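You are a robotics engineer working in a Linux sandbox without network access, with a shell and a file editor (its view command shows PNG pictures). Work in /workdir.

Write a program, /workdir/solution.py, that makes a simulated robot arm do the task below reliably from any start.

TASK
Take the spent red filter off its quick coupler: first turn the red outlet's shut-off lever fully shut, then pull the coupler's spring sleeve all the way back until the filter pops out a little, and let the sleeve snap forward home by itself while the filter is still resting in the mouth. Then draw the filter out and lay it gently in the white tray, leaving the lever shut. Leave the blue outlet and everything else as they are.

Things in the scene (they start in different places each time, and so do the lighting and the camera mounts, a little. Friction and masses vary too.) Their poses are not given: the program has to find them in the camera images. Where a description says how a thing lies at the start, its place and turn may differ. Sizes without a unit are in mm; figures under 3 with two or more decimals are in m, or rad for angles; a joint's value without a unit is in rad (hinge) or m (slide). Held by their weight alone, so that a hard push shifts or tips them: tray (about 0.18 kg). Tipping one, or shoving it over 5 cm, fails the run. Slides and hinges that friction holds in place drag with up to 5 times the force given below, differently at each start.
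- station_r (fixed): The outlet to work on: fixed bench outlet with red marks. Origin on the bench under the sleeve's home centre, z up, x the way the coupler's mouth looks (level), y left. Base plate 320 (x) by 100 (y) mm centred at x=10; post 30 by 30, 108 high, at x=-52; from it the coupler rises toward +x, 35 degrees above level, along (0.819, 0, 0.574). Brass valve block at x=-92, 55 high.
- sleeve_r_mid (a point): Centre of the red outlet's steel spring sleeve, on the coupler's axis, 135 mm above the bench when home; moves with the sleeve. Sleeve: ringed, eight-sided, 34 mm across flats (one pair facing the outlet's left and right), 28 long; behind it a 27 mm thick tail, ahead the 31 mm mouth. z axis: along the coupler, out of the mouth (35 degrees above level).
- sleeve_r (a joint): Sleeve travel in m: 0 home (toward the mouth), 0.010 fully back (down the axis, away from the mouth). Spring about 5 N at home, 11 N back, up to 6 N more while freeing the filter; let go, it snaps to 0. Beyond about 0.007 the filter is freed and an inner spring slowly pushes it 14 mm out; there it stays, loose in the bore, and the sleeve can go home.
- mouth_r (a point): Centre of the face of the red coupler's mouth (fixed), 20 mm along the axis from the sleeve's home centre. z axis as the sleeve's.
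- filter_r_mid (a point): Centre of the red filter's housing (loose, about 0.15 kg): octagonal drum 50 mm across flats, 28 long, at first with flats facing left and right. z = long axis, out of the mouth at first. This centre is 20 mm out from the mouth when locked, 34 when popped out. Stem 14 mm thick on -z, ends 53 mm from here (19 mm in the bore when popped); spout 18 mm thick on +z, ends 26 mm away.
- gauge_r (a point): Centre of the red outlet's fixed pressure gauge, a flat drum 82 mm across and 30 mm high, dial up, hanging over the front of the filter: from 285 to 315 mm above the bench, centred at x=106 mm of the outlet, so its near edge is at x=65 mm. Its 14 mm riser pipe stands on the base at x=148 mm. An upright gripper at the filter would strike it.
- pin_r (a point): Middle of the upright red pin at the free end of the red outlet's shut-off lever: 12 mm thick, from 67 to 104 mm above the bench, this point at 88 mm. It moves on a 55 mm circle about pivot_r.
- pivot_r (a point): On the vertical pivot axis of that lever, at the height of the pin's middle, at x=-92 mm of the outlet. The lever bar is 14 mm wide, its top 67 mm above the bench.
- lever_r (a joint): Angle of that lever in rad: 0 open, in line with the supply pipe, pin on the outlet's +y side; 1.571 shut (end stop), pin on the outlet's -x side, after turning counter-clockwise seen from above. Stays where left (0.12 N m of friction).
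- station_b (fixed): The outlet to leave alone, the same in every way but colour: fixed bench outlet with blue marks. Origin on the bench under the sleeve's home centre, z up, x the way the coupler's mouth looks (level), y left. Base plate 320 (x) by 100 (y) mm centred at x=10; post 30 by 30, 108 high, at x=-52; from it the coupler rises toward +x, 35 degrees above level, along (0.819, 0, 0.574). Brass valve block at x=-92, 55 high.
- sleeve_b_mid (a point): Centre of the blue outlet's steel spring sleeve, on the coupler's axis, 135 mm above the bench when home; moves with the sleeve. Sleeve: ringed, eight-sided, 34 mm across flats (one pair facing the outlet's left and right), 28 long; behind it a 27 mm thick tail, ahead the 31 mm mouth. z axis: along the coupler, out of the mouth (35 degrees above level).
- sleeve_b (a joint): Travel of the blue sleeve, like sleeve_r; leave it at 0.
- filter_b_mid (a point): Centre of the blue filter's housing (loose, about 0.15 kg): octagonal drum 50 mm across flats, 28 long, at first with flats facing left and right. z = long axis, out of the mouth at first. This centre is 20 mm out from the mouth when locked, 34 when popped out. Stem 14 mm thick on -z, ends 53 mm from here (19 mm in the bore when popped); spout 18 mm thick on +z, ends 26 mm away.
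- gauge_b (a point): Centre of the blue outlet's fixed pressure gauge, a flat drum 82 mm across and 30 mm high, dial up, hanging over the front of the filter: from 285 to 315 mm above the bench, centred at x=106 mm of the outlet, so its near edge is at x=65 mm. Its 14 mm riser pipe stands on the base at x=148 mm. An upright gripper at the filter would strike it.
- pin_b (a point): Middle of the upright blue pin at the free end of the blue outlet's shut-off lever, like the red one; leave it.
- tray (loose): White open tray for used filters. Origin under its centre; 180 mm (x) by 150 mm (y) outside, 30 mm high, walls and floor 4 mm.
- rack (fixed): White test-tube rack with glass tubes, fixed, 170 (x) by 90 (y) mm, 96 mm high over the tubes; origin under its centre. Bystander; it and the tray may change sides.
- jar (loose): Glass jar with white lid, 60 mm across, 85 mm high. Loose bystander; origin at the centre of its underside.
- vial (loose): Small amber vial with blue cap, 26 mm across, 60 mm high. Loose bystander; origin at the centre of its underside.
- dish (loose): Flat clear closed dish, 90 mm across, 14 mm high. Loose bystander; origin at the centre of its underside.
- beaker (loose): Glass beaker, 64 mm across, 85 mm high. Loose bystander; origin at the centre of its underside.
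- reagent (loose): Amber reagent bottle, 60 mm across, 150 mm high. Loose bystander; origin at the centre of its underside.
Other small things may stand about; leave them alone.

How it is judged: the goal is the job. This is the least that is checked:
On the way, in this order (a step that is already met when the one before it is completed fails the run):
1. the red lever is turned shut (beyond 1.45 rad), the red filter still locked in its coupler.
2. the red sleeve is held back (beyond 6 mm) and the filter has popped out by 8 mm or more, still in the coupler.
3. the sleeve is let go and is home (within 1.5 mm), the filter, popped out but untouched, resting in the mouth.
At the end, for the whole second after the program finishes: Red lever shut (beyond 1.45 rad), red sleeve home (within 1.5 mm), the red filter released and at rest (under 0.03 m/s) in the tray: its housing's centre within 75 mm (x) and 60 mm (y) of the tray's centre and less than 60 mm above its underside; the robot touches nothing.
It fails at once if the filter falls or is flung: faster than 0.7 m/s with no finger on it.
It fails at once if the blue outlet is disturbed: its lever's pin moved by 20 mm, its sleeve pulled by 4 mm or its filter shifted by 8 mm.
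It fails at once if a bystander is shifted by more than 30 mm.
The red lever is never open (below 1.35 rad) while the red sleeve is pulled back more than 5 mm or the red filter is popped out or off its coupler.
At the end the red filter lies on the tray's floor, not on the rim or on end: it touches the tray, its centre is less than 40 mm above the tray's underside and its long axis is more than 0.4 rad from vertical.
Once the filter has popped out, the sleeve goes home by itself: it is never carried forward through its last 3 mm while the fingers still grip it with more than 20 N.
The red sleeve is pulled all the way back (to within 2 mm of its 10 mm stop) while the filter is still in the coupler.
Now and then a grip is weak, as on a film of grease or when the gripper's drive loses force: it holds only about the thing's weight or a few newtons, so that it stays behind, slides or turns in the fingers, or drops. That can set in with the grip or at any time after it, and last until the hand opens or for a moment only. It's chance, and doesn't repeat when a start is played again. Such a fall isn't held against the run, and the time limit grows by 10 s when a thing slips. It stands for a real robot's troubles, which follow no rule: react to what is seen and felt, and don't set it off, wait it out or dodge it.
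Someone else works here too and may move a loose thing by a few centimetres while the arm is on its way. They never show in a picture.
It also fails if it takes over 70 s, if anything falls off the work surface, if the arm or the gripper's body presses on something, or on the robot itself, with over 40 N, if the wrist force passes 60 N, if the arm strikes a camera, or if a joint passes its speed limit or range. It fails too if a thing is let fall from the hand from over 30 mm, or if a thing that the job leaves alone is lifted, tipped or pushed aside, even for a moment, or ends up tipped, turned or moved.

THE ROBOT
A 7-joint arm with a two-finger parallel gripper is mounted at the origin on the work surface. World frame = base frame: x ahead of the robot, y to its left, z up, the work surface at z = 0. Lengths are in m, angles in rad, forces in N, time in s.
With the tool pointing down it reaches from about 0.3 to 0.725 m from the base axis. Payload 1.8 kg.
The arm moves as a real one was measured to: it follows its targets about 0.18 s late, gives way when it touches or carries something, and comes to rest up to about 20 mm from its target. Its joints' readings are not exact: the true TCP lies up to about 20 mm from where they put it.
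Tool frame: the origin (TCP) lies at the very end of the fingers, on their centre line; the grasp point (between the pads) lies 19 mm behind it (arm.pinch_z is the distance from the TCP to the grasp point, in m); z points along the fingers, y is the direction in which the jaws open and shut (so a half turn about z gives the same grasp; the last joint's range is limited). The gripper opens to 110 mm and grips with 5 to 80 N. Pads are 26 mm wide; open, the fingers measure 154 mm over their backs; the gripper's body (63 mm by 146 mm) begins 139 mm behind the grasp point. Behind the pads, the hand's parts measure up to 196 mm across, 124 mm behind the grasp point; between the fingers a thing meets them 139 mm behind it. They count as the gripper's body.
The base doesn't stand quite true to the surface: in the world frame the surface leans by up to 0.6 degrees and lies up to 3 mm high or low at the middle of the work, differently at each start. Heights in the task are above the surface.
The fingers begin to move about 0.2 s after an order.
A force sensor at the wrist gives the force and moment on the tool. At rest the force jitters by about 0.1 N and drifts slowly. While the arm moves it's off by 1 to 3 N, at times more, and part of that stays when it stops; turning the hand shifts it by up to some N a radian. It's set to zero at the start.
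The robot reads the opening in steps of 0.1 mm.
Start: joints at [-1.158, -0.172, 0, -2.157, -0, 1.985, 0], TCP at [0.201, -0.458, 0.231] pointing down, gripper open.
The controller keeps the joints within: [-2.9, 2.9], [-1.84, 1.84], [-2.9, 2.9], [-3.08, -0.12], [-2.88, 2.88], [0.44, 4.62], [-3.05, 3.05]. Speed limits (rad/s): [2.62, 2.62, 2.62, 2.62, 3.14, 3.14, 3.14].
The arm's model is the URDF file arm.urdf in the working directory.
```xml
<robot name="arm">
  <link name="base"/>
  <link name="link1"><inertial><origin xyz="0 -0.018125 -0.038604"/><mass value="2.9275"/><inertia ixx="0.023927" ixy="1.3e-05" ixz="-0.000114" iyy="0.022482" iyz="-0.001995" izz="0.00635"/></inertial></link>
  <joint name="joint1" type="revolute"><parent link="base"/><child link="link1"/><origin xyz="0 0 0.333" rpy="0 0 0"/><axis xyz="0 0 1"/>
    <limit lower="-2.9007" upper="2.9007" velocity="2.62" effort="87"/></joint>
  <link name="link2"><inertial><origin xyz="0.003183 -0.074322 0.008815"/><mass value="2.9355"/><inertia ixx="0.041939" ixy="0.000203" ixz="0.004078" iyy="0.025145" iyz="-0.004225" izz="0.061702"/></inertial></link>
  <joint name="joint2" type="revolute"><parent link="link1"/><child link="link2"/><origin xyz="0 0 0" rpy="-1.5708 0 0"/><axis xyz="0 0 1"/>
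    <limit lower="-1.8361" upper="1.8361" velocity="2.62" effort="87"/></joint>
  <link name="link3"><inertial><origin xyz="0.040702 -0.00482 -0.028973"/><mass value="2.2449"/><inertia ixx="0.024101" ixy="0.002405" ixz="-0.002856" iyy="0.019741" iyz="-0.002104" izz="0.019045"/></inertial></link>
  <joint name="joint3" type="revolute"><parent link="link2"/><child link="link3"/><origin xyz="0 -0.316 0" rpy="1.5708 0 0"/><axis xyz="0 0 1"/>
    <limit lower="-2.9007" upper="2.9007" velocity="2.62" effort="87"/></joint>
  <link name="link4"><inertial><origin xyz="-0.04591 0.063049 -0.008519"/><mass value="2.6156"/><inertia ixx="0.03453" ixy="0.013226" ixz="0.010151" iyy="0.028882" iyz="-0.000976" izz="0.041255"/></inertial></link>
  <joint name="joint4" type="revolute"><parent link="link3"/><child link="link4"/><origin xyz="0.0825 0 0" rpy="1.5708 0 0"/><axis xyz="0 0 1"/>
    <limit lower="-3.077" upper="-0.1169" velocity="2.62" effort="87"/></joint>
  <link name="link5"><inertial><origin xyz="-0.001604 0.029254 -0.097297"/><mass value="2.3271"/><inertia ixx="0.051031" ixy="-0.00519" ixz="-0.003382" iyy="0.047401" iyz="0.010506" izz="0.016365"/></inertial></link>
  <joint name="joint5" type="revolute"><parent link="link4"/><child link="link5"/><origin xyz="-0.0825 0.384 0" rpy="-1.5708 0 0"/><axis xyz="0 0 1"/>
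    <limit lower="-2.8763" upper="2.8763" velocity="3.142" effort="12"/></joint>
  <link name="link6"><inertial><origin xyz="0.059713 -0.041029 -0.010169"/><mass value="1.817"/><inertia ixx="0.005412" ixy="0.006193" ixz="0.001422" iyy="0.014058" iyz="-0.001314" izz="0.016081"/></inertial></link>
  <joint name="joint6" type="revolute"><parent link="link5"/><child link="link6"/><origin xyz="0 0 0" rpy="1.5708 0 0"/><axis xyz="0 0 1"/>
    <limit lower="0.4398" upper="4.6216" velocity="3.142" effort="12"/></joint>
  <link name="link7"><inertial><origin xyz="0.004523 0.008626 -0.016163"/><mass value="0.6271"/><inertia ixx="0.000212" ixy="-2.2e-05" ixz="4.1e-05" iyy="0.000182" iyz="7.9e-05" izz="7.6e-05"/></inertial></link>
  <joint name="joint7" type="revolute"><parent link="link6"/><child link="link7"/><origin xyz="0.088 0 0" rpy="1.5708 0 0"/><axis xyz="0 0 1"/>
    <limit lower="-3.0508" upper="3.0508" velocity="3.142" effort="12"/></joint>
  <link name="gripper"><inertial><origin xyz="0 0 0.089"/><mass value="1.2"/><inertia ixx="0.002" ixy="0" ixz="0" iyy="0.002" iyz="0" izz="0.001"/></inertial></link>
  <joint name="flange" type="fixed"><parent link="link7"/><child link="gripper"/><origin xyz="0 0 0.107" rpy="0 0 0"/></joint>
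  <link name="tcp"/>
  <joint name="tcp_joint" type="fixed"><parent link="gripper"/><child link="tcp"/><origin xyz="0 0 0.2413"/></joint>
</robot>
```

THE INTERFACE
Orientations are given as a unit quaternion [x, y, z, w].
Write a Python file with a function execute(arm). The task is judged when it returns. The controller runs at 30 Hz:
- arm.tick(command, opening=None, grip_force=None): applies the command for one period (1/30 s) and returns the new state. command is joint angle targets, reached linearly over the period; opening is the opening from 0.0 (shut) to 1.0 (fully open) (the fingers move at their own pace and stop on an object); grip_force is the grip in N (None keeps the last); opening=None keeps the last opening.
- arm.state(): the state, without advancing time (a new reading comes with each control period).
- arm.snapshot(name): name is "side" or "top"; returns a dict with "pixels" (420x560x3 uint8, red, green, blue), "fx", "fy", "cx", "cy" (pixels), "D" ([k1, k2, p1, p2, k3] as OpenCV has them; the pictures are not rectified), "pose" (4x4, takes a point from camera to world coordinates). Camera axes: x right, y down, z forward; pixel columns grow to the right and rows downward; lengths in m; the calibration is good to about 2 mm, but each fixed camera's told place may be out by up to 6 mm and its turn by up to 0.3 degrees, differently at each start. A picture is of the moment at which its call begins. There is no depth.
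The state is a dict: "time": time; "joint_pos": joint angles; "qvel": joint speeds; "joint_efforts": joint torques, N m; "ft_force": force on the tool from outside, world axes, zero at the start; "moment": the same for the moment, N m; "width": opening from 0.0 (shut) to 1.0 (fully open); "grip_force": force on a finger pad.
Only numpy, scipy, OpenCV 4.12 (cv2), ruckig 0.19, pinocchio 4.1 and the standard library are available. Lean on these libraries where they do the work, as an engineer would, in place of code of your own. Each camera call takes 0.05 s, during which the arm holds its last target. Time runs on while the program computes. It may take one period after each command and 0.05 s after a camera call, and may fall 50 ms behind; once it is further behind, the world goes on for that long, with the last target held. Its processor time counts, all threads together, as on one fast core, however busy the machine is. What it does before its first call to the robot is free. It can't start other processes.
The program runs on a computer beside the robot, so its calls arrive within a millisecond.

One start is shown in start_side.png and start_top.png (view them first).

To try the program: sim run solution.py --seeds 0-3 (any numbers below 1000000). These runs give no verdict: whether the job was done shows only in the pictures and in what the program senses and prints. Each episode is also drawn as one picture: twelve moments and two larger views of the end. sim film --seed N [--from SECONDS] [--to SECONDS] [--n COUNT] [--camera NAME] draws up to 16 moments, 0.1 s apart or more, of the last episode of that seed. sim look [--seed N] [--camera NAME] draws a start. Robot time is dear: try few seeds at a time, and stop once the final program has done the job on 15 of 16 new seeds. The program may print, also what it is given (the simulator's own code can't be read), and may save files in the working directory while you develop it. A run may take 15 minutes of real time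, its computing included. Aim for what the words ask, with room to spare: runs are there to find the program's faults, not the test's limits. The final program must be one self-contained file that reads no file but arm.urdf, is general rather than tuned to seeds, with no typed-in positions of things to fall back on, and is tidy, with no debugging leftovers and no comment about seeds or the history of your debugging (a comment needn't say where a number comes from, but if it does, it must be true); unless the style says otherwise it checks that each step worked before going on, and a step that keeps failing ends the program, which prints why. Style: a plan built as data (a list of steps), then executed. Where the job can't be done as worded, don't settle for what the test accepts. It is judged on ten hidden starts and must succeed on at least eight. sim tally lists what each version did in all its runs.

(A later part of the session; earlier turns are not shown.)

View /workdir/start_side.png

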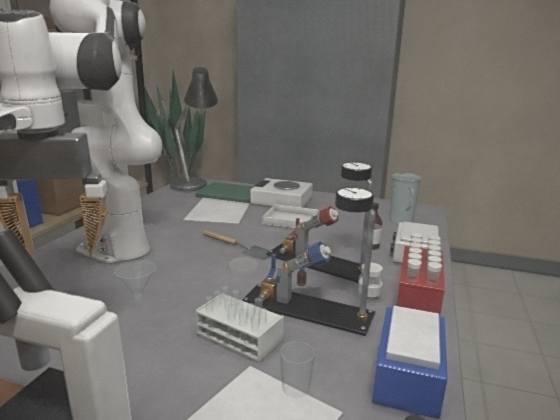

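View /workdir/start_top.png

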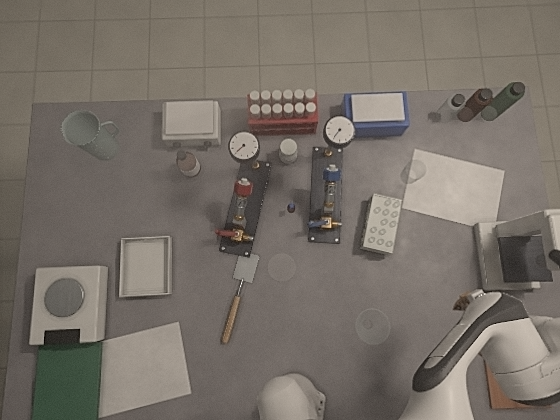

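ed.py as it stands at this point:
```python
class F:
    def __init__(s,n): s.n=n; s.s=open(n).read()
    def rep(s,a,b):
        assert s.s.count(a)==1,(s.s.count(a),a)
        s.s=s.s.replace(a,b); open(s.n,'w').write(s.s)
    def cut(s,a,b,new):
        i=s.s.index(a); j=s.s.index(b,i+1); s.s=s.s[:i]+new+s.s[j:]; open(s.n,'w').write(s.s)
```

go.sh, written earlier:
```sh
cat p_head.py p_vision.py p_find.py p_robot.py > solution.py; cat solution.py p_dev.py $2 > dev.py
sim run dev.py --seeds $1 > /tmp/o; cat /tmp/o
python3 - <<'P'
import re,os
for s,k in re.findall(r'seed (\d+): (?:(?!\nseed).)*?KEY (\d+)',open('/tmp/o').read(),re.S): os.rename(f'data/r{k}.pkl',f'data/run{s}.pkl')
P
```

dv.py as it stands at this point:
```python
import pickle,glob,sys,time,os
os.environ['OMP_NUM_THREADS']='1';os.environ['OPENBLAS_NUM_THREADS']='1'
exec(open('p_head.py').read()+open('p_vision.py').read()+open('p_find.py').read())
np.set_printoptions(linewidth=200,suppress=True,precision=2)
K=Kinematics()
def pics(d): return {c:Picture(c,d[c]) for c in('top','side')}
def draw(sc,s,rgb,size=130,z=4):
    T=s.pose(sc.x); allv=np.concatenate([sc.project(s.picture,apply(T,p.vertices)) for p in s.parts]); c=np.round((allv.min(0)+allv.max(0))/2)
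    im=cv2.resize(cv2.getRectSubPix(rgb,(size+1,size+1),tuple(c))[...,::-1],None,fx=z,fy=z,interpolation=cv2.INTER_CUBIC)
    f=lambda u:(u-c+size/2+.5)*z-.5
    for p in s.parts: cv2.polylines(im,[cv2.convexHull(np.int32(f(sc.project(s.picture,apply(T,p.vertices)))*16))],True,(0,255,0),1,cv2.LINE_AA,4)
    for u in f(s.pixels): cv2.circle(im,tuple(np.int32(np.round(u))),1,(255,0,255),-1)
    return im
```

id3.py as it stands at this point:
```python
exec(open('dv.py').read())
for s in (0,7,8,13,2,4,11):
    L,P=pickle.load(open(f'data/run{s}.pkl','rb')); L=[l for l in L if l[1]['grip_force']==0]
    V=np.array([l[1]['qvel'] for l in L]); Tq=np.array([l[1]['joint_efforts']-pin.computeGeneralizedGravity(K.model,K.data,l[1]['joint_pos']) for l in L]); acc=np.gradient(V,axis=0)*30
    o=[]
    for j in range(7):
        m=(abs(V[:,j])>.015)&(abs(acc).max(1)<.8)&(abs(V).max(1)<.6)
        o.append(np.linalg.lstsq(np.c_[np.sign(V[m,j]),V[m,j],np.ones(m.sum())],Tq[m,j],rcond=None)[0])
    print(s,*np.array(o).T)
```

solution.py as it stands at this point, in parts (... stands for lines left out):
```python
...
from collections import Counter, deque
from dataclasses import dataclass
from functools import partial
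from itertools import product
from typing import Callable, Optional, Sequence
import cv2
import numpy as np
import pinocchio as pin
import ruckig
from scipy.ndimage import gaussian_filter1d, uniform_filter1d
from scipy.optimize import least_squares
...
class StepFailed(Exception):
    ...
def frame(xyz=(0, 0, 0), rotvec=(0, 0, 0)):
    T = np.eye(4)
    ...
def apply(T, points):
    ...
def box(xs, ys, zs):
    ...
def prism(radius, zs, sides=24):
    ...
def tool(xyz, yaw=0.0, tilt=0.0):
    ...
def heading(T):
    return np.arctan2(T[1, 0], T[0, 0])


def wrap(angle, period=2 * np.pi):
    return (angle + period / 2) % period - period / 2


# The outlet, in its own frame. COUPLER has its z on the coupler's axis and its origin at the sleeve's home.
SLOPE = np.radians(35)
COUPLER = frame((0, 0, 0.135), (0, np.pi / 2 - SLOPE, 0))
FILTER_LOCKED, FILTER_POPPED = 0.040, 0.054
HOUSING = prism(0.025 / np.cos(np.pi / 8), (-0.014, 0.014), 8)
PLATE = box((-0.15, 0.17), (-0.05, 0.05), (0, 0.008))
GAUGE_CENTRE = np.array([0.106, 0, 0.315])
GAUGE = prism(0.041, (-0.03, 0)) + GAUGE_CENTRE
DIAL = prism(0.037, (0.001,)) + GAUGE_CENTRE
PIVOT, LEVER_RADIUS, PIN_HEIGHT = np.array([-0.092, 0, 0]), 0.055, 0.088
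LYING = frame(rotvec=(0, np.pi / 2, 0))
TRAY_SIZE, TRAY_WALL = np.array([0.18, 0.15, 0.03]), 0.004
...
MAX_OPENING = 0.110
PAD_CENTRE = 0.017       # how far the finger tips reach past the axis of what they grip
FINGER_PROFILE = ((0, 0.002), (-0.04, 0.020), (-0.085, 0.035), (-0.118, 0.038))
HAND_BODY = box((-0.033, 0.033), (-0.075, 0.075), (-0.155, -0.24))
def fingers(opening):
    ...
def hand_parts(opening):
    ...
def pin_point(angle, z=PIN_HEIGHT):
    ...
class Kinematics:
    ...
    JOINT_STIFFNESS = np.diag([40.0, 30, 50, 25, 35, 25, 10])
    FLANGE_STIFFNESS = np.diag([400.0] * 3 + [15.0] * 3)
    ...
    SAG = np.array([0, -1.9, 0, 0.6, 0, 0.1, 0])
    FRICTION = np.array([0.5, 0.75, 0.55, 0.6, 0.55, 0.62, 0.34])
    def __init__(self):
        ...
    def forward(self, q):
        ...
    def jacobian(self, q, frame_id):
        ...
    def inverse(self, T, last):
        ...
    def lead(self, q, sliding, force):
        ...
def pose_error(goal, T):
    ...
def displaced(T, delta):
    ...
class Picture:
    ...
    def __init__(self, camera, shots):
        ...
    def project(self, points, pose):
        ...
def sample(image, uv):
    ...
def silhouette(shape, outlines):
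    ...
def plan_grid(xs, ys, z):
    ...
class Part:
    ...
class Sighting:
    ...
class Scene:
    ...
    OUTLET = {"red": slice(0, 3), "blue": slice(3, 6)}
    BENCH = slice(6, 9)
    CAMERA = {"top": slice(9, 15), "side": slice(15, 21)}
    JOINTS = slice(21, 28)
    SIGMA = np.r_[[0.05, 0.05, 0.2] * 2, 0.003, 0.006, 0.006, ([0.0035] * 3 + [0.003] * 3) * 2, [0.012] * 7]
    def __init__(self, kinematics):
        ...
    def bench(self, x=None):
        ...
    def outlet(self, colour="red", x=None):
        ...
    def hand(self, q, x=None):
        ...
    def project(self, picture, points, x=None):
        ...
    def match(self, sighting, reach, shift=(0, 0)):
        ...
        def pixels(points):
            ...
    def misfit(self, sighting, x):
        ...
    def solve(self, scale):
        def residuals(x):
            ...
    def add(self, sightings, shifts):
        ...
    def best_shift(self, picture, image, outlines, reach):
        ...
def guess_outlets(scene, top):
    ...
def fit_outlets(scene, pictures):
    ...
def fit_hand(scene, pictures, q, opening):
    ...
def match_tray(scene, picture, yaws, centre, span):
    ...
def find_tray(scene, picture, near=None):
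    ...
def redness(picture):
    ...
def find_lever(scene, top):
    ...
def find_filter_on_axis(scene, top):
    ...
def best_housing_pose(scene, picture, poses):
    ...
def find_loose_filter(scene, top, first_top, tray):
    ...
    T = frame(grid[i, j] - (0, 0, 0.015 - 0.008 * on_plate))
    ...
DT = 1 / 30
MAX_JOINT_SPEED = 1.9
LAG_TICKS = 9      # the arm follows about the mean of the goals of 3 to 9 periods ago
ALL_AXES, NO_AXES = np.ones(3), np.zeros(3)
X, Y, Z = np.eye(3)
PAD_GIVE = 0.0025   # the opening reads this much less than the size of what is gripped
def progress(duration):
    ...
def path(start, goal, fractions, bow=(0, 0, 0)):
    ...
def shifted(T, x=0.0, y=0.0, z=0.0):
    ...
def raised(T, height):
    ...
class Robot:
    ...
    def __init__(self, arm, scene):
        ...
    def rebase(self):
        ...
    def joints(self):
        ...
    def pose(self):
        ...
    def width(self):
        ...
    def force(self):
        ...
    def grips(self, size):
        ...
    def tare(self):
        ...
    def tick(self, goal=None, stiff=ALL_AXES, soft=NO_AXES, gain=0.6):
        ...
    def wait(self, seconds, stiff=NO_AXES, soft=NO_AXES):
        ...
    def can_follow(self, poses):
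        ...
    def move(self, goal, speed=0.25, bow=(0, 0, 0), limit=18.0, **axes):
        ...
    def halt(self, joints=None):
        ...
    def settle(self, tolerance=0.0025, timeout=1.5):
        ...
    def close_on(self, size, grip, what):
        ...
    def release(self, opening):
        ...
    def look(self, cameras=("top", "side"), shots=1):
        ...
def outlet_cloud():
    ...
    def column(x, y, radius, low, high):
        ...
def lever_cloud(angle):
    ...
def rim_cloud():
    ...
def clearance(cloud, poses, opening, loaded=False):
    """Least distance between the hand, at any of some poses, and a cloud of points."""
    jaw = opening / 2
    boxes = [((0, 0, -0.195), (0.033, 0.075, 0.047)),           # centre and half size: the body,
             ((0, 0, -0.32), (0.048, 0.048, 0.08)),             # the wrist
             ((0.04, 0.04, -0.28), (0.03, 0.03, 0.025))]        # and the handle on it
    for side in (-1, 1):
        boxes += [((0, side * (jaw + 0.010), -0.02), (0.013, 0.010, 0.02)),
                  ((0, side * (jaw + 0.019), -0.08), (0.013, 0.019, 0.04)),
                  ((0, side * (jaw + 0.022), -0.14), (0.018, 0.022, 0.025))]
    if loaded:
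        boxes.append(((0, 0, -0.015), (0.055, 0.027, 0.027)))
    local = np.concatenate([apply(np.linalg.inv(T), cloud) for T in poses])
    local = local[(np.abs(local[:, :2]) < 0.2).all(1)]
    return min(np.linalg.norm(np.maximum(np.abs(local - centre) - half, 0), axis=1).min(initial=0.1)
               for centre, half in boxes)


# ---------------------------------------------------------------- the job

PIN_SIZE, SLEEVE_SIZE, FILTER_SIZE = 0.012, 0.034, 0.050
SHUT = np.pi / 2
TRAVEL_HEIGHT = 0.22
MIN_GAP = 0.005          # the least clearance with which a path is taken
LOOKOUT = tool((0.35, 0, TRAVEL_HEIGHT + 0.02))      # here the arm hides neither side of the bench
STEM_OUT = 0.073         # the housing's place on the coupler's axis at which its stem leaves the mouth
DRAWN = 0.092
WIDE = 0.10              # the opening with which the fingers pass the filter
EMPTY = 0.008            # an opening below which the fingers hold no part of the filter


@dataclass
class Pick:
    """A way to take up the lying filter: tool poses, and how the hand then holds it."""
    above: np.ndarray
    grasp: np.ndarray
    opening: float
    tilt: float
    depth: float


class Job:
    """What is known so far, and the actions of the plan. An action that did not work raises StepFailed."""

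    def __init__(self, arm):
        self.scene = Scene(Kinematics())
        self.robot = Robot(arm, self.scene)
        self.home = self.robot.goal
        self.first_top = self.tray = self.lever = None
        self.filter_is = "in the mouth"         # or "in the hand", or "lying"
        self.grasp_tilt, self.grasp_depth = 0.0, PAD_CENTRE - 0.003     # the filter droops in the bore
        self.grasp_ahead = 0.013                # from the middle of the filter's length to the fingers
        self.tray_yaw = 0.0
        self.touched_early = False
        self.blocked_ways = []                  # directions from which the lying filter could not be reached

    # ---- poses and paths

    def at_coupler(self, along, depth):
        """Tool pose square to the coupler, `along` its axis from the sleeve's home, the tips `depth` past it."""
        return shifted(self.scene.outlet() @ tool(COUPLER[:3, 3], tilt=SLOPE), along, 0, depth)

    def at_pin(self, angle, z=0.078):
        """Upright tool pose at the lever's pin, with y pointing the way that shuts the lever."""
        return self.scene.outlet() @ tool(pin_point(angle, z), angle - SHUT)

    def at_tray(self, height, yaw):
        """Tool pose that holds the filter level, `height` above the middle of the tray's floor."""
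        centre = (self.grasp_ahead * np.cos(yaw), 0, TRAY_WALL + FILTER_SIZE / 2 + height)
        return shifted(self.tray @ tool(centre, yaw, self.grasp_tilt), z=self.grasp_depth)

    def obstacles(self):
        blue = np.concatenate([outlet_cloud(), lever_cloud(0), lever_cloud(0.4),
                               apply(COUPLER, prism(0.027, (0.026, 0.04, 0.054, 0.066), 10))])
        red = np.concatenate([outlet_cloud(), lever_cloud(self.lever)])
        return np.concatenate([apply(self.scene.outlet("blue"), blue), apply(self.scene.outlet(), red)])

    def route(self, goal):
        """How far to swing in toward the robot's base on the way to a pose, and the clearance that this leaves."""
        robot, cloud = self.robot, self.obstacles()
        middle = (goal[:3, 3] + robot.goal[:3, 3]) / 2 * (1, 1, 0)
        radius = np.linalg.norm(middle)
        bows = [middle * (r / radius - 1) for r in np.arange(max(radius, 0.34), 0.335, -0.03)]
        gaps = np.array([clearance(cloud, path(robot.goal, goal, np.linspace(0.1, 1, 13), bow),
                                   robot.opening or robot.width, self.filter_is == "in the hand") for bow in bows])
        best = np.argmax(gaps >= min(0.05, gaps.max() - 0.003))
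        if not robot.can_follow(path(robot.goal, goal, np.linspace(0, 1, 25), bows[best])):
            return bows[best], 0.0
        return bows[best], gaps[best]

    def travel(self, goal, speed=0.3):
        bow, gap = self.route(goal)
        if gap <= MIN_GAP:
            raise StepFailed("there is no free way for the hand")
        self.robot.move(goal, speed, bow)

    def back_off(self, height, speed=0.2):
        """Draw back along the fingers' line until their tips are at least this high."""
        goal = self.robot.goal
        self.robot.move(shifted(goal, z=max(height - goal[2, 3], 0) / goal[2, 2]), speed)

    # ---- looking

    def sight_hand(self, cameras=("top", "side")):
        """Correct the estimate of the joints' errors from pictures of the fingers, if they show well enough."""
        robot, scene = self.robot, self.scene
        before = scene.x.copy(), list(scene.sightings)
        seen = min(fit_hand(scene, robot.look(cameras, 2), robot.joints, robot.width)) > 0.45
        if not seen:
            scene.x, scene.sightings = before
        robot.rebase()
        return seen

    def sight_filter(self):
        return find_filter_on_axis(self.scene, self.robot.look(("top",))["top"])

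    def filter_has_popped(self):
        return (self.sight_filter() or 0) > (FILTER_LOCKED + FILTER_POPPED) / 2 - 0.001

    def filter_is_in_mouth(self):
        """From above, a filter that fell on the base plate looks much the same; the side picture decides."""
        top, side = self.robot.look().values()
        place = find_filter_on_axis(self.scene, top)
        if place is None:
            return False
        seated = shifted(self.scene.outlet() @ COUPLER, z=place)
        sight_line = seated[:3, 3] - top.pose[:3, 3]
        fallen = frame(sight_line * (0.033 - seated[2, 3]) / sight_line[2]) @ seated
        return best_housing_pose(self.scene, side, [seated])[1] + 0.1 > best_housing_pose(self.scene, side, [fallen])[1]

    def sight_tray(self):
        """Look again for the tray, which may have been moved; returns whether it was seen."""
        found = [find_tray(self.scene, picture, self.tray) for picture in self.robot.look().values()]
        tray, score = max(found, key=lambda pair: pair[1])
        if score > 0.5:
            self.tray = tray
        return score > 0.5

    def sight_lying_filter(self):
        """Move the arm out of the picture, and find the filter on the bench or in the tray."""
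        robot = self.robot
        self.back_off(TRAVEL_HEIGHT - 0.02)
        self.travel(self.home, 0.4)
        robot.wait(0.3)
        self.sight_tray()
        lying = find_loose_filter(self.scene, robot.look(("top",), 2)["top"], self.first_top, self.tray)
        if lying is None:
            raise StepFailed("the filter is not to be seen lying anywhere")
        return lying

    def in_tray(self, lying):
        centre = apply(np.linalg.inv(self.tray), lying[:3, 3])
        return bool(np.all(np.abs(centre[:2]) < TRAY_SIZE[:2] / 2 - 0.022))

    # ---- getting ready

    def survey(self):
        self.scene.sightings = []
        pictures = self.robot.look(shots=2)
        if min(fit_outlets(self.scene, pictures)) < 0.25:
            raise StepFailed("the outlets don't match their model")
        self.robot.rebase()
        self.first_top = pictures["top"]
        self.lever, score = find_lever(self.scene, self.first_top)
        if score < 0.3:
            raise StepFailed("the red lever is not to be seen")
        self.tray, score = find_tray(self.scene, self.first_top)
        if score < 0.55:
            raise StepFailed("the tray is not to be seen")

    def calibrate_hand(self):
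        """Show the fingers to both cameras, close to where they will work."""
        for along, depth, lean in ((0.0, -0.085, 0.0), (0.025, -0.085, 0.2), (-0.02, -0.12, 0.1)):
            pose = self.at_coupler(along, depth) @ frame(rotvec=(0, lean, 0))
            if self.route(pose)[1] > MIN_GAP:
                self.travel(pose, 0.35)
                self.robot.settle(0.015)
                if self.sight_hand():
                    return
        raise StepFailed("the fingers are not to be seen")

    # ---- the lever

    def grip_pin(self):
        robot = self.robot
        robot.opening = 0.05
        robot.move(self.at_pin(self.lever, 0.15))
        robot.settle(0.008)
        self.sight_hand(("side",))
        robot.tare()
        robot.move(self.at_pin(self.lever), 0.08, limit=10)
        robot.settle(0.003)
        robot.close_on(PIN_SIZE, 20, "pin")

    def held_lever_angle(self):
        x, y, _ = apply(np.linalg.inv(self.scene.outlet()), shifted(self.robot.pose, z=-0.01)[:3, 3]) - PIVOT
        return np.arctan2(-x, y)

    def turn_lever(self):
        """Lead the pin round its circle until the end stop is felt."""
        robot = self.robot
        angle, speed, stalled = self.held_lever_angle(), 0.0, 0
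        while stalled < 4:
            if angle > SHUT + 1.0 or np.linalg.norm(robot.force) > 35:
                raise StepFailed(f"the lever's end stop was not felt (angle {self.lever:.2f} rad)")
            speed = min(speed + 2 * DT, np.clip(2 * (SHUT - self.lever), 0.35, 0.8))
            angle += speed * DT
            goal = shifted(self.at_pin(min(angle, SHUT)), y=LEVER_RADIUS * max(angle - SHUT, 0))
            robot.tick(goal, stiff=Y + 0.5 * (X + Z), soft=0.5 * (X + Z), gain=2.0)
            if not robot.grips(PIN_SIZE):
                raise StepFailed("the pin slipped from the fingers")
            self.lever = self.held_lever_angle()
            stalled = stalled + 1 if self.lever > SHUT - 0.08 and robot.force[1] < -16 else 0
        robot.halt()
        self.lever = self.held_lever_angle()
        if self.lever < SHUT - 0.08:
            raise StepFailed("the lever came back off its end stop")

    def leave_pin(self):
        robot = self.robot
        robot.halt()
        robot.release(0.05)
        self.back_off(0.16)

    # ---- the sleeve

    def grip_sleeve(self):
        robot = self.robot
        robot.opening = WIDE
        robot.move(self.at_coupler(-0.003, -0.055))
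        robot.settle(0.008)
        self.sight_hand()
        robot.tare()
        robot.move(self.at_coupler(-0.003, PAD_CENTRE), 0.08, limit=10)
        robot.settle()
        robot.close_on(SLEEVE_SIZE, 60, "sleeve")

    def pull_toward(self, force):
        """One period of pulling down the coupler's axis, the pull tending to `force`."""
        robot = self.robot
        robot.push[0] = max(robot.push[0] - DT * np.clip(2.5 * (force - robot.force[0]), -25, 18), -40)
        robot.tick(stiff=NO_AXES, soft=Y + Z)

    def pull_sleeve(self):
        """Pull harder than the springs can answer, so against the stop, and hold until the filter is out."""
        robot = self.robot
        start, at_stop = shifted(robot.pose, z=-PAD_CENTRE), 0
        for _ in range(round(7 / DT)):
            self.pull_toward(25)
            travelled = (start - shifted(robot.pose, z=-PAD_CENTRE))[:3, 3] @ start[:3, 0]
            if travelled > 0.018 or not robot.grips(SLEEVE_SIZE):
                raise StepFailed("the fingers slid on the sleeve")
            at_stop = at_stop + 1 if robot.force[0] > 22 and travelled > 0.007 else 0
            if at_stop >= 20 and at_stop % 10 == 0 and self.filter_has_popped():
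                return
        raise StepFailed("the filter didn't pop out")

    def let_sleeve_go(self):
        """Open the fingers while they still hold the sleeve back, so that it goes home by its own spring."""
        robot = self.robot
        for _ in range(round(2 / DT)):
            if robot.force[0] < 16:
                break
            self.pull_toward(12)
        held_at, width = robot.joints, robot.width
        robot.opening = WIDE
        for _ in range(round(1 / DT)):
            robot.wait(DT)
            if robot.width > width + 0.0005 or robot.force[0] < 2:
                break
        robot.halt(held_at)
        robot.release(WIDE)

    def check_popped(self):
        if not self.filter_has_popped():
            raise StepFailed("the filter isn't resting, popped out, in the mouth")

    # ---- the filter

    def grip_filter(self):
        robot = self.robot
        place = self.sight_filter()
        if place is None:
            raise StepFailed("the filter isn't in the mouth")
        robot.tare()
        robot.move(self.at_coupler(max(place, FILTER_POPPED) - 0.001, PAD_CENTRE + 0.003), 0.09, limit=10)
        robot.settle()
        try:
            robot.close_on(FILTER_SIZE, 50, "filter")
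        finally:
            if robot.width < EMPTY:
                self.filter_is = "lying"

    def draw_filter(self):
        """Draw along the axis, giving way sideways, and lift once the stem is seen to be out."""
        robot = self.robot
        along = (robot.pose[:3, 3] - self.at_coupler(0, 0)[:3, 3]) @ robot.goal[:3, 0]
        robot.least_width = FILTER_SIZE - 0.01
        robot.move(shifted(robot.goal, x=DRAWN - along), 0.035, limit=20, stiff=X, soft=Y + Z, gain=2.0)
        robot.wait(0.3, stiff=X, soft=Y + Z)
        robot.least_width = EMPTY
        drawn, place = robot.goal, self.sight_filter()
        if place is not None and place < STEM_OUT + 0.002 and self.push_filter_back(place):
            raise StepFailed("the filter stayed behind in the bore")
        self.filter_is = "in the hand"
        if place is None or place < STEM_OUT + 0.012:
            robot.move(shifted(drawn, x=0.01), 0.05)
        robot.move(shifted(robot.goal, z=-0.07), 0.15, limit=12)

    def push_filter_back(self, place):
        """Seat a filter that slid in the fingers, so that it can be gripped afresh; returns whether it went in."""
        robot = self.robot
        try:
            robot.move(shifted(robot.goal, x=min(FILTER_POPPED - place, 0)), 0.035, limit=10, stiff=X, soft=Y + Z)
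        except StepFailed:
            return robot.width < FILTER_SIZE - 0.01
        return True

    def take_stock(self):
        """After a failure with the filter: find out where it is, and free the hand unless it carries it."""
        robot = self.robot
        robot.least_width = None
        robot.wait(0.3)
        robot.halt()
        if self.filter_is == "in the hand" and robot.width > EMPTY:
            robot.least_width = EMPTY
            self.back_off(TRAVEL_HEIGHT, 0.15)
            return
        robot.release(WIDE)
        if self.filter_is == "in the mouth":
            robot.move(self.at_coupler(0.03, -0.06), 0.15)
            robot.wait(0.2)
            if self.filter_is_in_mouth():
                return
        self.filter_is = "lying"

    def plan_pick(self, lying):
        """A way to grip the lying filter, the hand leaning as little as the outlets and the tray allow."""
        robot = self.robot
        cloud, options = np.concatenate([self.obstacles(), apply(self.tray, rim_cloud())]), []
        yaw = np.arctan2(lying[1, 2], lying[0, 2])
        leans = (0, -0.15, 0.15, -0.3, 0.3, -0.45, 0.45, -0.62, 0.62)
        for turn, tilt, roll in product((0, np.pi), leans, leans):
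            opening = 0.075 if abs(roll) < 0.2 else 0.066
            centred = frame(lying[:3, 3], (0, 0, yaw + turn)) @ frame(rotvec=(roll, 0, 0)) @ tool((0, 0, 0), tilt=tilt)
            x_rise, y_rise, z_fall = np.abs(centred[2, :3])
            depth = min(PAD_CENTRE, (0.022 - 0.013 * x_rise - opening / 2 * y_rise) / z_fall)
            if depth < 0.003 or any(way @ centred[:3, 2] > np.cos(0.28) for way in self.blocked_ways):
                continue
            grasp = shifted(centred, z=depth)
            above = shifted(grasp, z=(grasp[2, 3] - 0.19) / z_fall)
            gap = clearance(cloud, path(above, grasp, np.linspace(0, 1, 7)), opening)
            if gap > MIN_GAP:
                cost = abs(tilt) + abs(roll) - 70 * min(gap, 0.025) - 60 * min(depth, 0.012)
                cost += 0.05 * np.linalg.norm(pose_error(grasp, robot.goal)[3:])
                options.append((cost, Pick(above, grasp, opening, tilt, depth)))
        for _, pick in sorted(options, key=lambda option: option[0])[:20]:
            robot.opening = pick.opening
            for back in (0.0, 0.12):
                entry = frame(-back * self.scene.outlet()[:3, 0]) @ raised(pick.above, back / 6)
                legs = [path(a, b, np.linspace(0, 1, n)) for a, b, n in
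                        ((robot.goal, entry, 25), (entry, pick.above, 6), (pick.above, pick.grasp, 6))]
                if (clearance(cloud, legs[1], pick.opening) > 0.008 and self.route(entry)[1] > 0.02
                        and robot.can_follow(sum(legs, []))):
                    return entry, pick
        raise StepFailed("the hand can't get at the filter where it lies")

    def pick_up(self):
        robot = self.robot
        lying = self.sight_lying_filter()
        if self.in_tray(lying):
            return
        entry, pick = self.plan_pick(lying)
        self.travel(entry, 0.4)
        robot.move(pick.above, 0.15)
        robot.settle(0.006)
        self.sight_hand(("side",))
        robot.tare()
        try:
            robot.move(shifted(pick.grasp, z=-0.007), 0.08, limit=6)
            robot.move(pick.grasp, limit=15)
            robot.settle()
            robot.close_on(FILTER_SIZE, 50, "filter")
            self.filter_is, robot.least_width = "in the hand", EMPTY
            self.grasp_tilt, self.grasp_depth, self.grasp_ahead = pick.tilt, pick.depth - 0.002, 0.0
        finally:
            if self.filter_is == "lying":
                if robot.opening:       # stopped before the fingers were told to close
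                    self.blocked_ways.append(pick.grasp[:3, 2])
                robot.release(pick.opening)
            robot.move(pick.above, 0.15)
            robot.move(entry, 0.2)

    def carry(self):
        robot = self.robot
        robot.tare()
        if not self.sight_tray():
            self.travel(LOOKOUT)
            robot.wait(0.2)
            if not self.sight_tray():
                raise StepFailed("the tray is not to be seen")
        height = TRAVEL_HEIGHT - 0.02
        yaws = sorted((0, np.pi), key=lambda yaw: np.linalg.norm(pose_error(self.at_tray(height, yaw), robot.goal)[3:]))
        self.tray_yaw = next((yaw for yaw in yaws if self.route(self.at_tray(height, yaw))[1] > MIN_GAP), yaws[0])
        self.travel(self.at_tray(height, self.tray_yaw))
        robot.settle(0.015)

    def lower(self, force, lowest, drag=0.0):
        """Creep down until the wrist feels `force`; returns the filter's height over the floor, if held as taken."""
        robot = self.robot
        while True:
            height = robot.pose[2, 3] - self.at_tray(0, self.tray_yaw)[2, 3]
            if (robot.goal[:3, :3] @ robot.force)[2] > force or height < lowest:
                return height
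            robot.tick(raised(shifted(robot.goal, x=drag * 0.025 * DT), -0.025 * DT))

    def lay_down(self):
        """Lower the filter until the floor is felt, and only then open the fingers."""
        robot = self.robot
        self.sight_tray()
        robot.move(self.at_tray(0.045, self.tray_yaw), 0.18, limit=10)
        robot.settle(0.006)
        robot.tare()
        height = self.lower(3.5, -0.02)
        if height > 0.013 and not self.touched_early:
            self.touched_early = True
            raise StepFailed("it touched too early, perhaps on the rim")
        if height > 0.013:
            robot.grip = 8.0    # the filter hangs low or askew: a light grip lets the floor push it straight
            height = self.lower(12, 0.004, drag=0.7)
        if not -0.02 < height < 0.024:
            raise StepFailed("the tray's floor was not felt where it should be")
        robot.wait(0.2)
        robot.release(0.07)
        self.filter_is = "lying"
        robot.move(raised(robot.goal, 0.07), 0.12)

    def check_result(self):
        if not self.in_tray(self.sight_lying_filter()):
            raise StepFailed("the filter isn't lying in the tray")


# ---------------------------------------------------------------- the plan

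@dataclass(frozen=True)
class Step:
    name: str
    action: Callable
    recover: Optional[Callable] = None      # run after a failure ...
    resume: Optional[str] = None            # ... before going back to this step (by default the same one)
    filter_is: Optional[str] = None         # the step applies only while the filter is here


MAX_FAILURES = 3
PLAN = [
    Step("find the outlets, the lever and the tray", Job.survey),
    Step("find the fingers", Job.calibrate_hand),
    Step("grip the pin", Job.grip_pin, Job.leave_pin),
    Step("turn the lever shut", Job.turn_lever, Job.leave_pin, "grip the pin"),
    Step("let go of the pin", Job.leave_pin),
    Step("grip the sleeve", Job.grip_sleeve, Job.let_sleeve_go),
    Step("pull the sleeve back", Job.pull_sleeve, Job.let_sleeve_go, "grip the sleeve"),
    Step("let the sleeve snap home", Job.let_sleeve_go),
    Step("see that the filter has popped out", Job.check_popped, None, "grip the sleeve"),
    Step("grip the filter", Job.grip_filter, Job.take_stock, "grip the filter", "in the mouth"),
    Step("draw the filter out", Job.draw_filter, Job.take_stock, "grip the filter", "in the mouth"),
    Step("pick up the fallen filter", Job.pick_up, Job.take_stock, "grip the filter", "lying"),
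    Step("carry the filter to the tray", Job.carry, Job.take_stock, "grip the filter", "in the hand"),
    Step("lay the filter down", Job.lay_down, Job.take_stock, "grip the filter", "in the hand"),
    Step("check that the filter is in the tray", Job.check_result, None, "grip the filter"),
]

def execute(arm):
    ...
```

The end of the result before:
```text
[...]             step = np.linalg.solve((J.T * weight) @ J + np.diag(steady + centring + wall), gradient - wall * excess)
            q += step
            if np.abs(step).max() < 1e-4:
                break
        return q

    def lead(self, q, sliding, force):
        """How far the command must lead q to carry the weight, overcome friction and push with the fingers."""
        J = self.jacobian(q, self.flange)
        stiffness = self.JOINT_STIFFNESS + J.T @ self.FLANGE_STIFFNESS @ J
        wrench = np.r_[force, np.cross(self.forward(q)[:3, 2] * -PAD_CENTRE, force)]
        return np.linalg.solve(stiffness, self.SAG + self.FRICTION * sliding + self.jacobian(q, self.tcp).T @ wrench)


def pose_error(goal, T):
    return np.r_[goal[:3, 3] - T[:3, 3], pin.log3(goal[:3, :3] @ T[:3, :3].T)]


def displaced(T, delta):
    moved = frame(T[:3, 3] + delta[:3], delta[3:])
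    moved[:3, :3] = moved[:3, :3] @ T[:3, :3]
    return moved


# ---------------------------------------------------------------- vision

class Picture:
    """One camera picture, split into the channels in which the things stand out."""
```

```bash
cd /workdir; python3 - <<'E'
from ed import F
f=F('p_vision.py'); f.cut("def wrap(","# The outlet, in its","")
f=F('p_job.py')
f.rep('''            raise StepFailed("the filter isn't lying in the tray")
''','''            raise StepFailed("the filter isn't lying in the tray")

    def check_lever(self):
        angle, score = find_lever(self.scene, self.robot.look(("top",))["top"])
        if score < 0.3 or angle < SHUT - 0.12:
            raise StepFailed("the lever isn't seen to be shut")
''')
f.rep('''None, "grip the filter"),
]''','''None, "grip the filter"),
    Step("check that the lever is still shut", Job.check_lever),
]''')
exec(open('dv.py').read())
for s in (0,7,8,13,14,15,16,17,18,19,20,21,22):
    L,P=pickle.load(open(f'data/run{s}.pkl','rb')); p=[p for p in P if p[1]=='top'][-1]; sc=Scene(K); sc.x=p[4]; print(s,np.array(find_lever(sc,Picture('top',[p[3]]))),end='; ')
E
cat p_head.py p_vision.py p_find.py p_robot.py p_job.py > solution.py; sim run solution.py --seeds 100-107
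```

```text
0 [1.58 0.88]; 7 [1.56 0.96]; 8 [1.64 1.  ]; 13 [1.54 0.82]; 14 [1.64 0.79]; 15 [1.64 0.9 ]; 16 [1.64 0.96]; 17 [1.58 0.85]; 18 [1.6 0.9]; 19 [1.64 0.87]; 20 [1.62 0.69]; 21 [1.6  0.79]; 22 [1.6  0.96]; seed 100: ran (44.34 s, 1.72 s of it while the program computed)
  peaks (forces smoothed over 0.04 s; joint_speed as a share of its limit): {'wrist_N': 24.56, 'joint_speed': 0.62}
  printed:
    The grip on the filter is weak.
    Done: the lever is shut and the red filter lies in the tray.
seed 101: ran (41.36 s, 1.88 s of it while the program computed)
  peaks (forces smoothed over 0.04 s; joint_speed as a share of its limit): {'wrist_N': 24.76, 'joint_speed': 0.6}
  printed:
    Done: the lever is shut and the red filter lies in the tray.
seed 102: ran (41.08 s, 1.23 s of it while the program computed)
  peaks (forces smoothed over 0.04 s; joint_speed as a share of its limit): {'wrist_N': 24.73, 'joint_speed': 0.61}; upsets: ['tray was moved 26 mm at 1.7 s']
  printed:
    Done: the lever is shut and the red filter lies in the tray.
seed 103: ran (43.49 s, 1.91 s of it while the program computed)
  peaks (forces smoothed over 0.04 s; joint_speed as a share of its limit): {'wrist_N': 24.68, 'joint_speed': 0.64}; upsets: ['tray was moved 18 mm at 31.3 s']
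  printed:
    Done: the lever is shut and the red filter lies in the tray.
seed 104: ran (41.91 s, 1.29 s of it while the program computed)
  peaks (forces smoothed over 0.04 s; joint_speed as a share of its limit): {'wrist_N': 24.82, 'joint_speed': 0.61}
  printed:
    Done: the lever is shut and the red filter lies in the tray.
seed 105: ran (43.18 s, 1.23 s of it while the program computed)
  peaks (forces smoothed over 0.04 s; joint_speed as a share of its limit): {'wrist_N': 24.77, 'joint_speed': 0.59}; upsets: ['tray was moved 29 mm at 33.7 s']
  printed:
    Done: the lever is shut and the red filter lies in the tray.
seed 106: ran (40.63 s, 1.25 s of it while the program computed)
  peaks (forces smoothed over 0.04 s; joint_speed as a share of its limit): {'wrist_N': 24.59, 'joint_speed': 0.62}
  printed:
    Done: the lever is shut and the red filter lies in the tray.
seed 107: ran (41.96 s, 1.38 s of it while the program computed)
  peaks (forces smoothed over 0.04 s; joint_speed as a share of its limit): {'wrist_N': 24.46, 'joint_speed': 0.64}
  printed:
    Done: the lever is shut and the red filter lies in the tray.
seed 100 drawn, picture: /workdir/pics/film_58_100.png
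seed 101 drawn, picture: /workdir/pics/film_58_101.png
seed 102 drawn, picture: /workdir/pics/film_58_102.png
seed 103 drawn, picture: /workdir/pics/film_58_103.png
seed 104 drawn, picture: /workdir/pics/film_58_104.png
seed 105 drawn, picture: /workdir/pics/film_58_105.png
seed 106 drawn, picture: /workdir/pics/film_58_106.png
seed 107 drawn, picture: /workdir/pics/film_58_107.png
8 run
```

```bash
cd /workdir; sim run solution.py --seeds 108-115 | grep -v drawn; python3 - <<'E'
import cv2,glob,numpy as np
ims=[]
for s in range(100,116):
    f=sorted(glob.glob(f'pics/film_*_{s}.png'))[-1]; im=cv2.imread(f); im=im[-450:][100:345,90:520]; ims.append(cv2.putText(cv2.resize(im,None,fx=1.15,fy=1.15,interpolation=cv2.INTER_CUBIC),str(s),(3,15),0,.6,(0,255,255),2))
cv2.imwrite('o.png',np.vstack([np.hstack(ims[i:i+4]) for i in range(0,16,4)]))
E
sim tally
```

View /workdir/o.png

```text
seed 108: ran (42.13 s, 1.95 s of it while the program computed)
  peaks (forces smoothed over 0.04 s; joint_speed as a share of its limit): {'wrist_N': 24.89, 'joint_speed': 0.63}; upsets: ['tray was moved 27 mm at 6.1 s']
  printed:
    Done: the lever is shut and the red filter lies in the tray.
seed 109: ran (42.53 s, 1.85 s of it while the program computed)
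  peaks (forces smoothed over 0.04 s; joint_speed as a share of its limit): {'wrist_N': 24.82, 'joint_speed': 0.61}
  printed:
    Done: the lever is shut and the red filter lies in the tray.
seed 110: ran (42.27 s, 1.62 s of it while the program computed)
  peaks (forces smoothed over 0.04 s; joint_speed as a share of its limit): {'wrist_N': 24.7, 'joint_speed': 0.63}
  printed:
    Done: the lever is shut and the red filter lies in the tray.
seed 111: ran (42.16 s, 1.84 s of it while the program computed)
  peaks (forces smoothed over 0.04 s; joint_speed as a share of its limit): {'wrist_N': 24.57, 'joint_speed': 0.7}
  printed:
    Done: the lever is shut and the red filter lies in the tray.
seed 112: ran (43.8 s, 1.18 s of it while the program computed)
  peaks (forces smoothed over 0.04 s; joint_speed as a share of its limit): {'wrist_N': 25.48, 'joint_speed': 0.62}
  printed:
    Done: the lever is shut and the red filter lies in the tray.
seed 113: ran (41.41 s, 1.39 s of it while the program computed)
  peaks (forces smoothed over 0.04 s; joint_speed as a share of its limit): {'wrist_N': 24.79, 'joint_speed': 0.54}
  printed:
    Done: the lever is shut and the red filter lies in the tray.
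seed 114: ran (40.46 s, 1.24 s of it while the program computed)
  peaks (forces smoothed over 0.04 s; joint_speed as a share of its limit): {'wrist_N': 24.9, 'joint_speed': 0.61}
  printed:
    Done: the lever is shut and the red filter lies in the tray.
seed 115: ran (41.3 s, 1.15 s of it while the program computed)
  peaks (forces smoothed over 0.04 s; joint_speed as a share of its limit): {'wrist_N': 24.9, 'joint_speed': 0.61}
  printed:
    Done: the lever is shut and the red filter lies in the tray.
8 run
versions 1-4: 20 runs
version 5, dev.py: 2 runs, on seeds 0-1; peak wrist force 25 N, highest fall 0 mm, largest shift of a thing to be left alone 0 mm
version 6, dev.py: 4 runs, on seeds 2-5; peak wrist force 24 N, highest fall 0 mm, largest shift of a thing to be left alone 0 mm
version 7, dev.py: 8 runs, on seeds 6-13; peak wrist force 25 N, highest fall 98 mm, largest shift of a thing to be left alone 35 mm
version 8, dev.py: 4 runs, on seeds 0,7-8,13; peak wrist force 25 N, highest fall 0 mm, largest shift of a thing to be left alone 0 mm
version 9, dev.py: 4 runs, on seeds 0,7,14-15; peak wrist force 25 N, highest fall 0 mm, largest shift of a thing to be left alone 0 mm
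version 10, dev.py: 1 runs, on seeds 16; peak wrist force 25 N, highest fall 178 mm, largest shift of a thing to be left alone 0 mm
version 11, dev.py: 1 runs, on seeds 17; peak wrist force 25 N, highest fall 109 mm, largest shift of a thing to be left alone 0 mm
version 12, dev.py: 1 runs, on seeds 18; peak wrist force 25 N, highest fall 0 mm, largest shift of a thing to be left alone 0 mm
version 13, dev.py: 1 runs, on seeds 19; peak wrist force 24 N, highest fall 0 mm, largest shift of a thing to be left alone 0 mm
version 14, dev.py: 3 runs, on seeds 17,20-21; peak wrist force 25 N, highest fall 122 mm, largest shift of a thing to be left alone 0 mm
version 15, dev.py: 1 runs, on seeds 22; peak wrist force 25 N, highest fall 0 mm, largest shift of a thing to be left alone 0 mm
version 16, solution.py as it stands: 16 runs, on seeds 100-115; peak wrist force 26 N, highest fall 0 mm, largest shift of a thing to be left alone 0 mm
```

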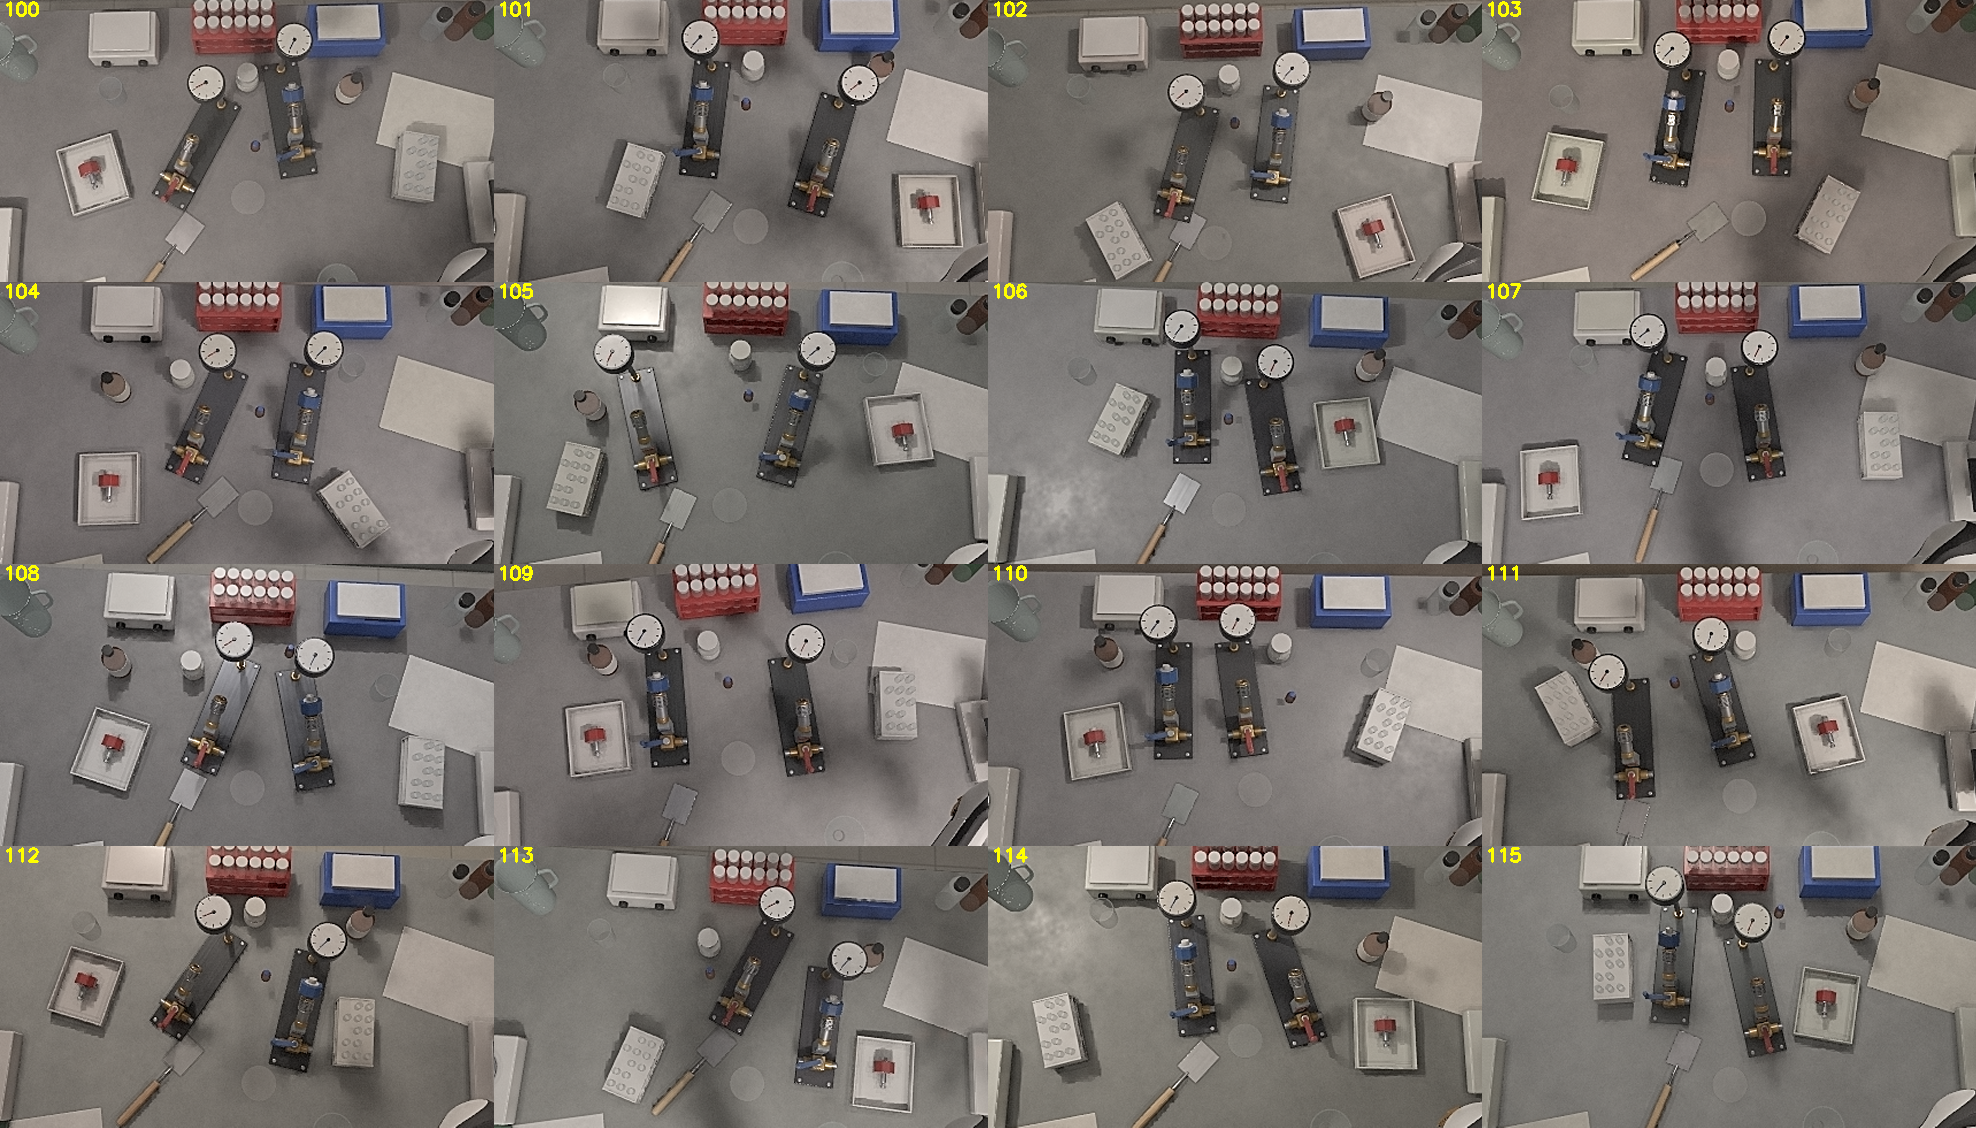

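```bash
cd /workdir; grep -n -i "seed\|debug\|pickle\|open(" solution.py; python3 - <<'E'
import re,ast
s=open('solution.py').read(); t=ast.parse(s)
n=[x.name for x in ast.walk(t) if isinstance(x,(ast.FunctionDef,ast.ClassDef,ast.alias))]+re.findall(r'\b[A-Z][A-Z_]{2,}\b',s)
print('used once:',sorted({a for a in n if len(re.findall(r'\b'+re.escape(a)+r'\b',s))<2}), 'lines',s.count('\n'))
E
mkdir -p dev && mv p_*.py v*.py id*.py i.py inj.py e1.py ed.py dv.py dev.py l?.py mot.py sw*.py x1.py z.py grab.py go.sh h?.png o.png s.png t.png top.png side.png data dev/; rm -rf __pycache__; ls; sim tally | tail -1
```

```text
used once: ['INTER_LINEAR', 'LINE_AA', 'LOCAL_WORLD_ALIGNED', 'TM_CCOEFF_NORMED', 'execute', 'numpy', 'pinocchio'] lines 1176
arm.urdf
dev
pics
solution.py
start_side.png
start_top.png
version 16, solution.py as it stands: 16 runs, on seeds 100-115; peak wrist force 26 N, highest fall 0 mm, largest shift of a thing to be left alone 0 mm
```

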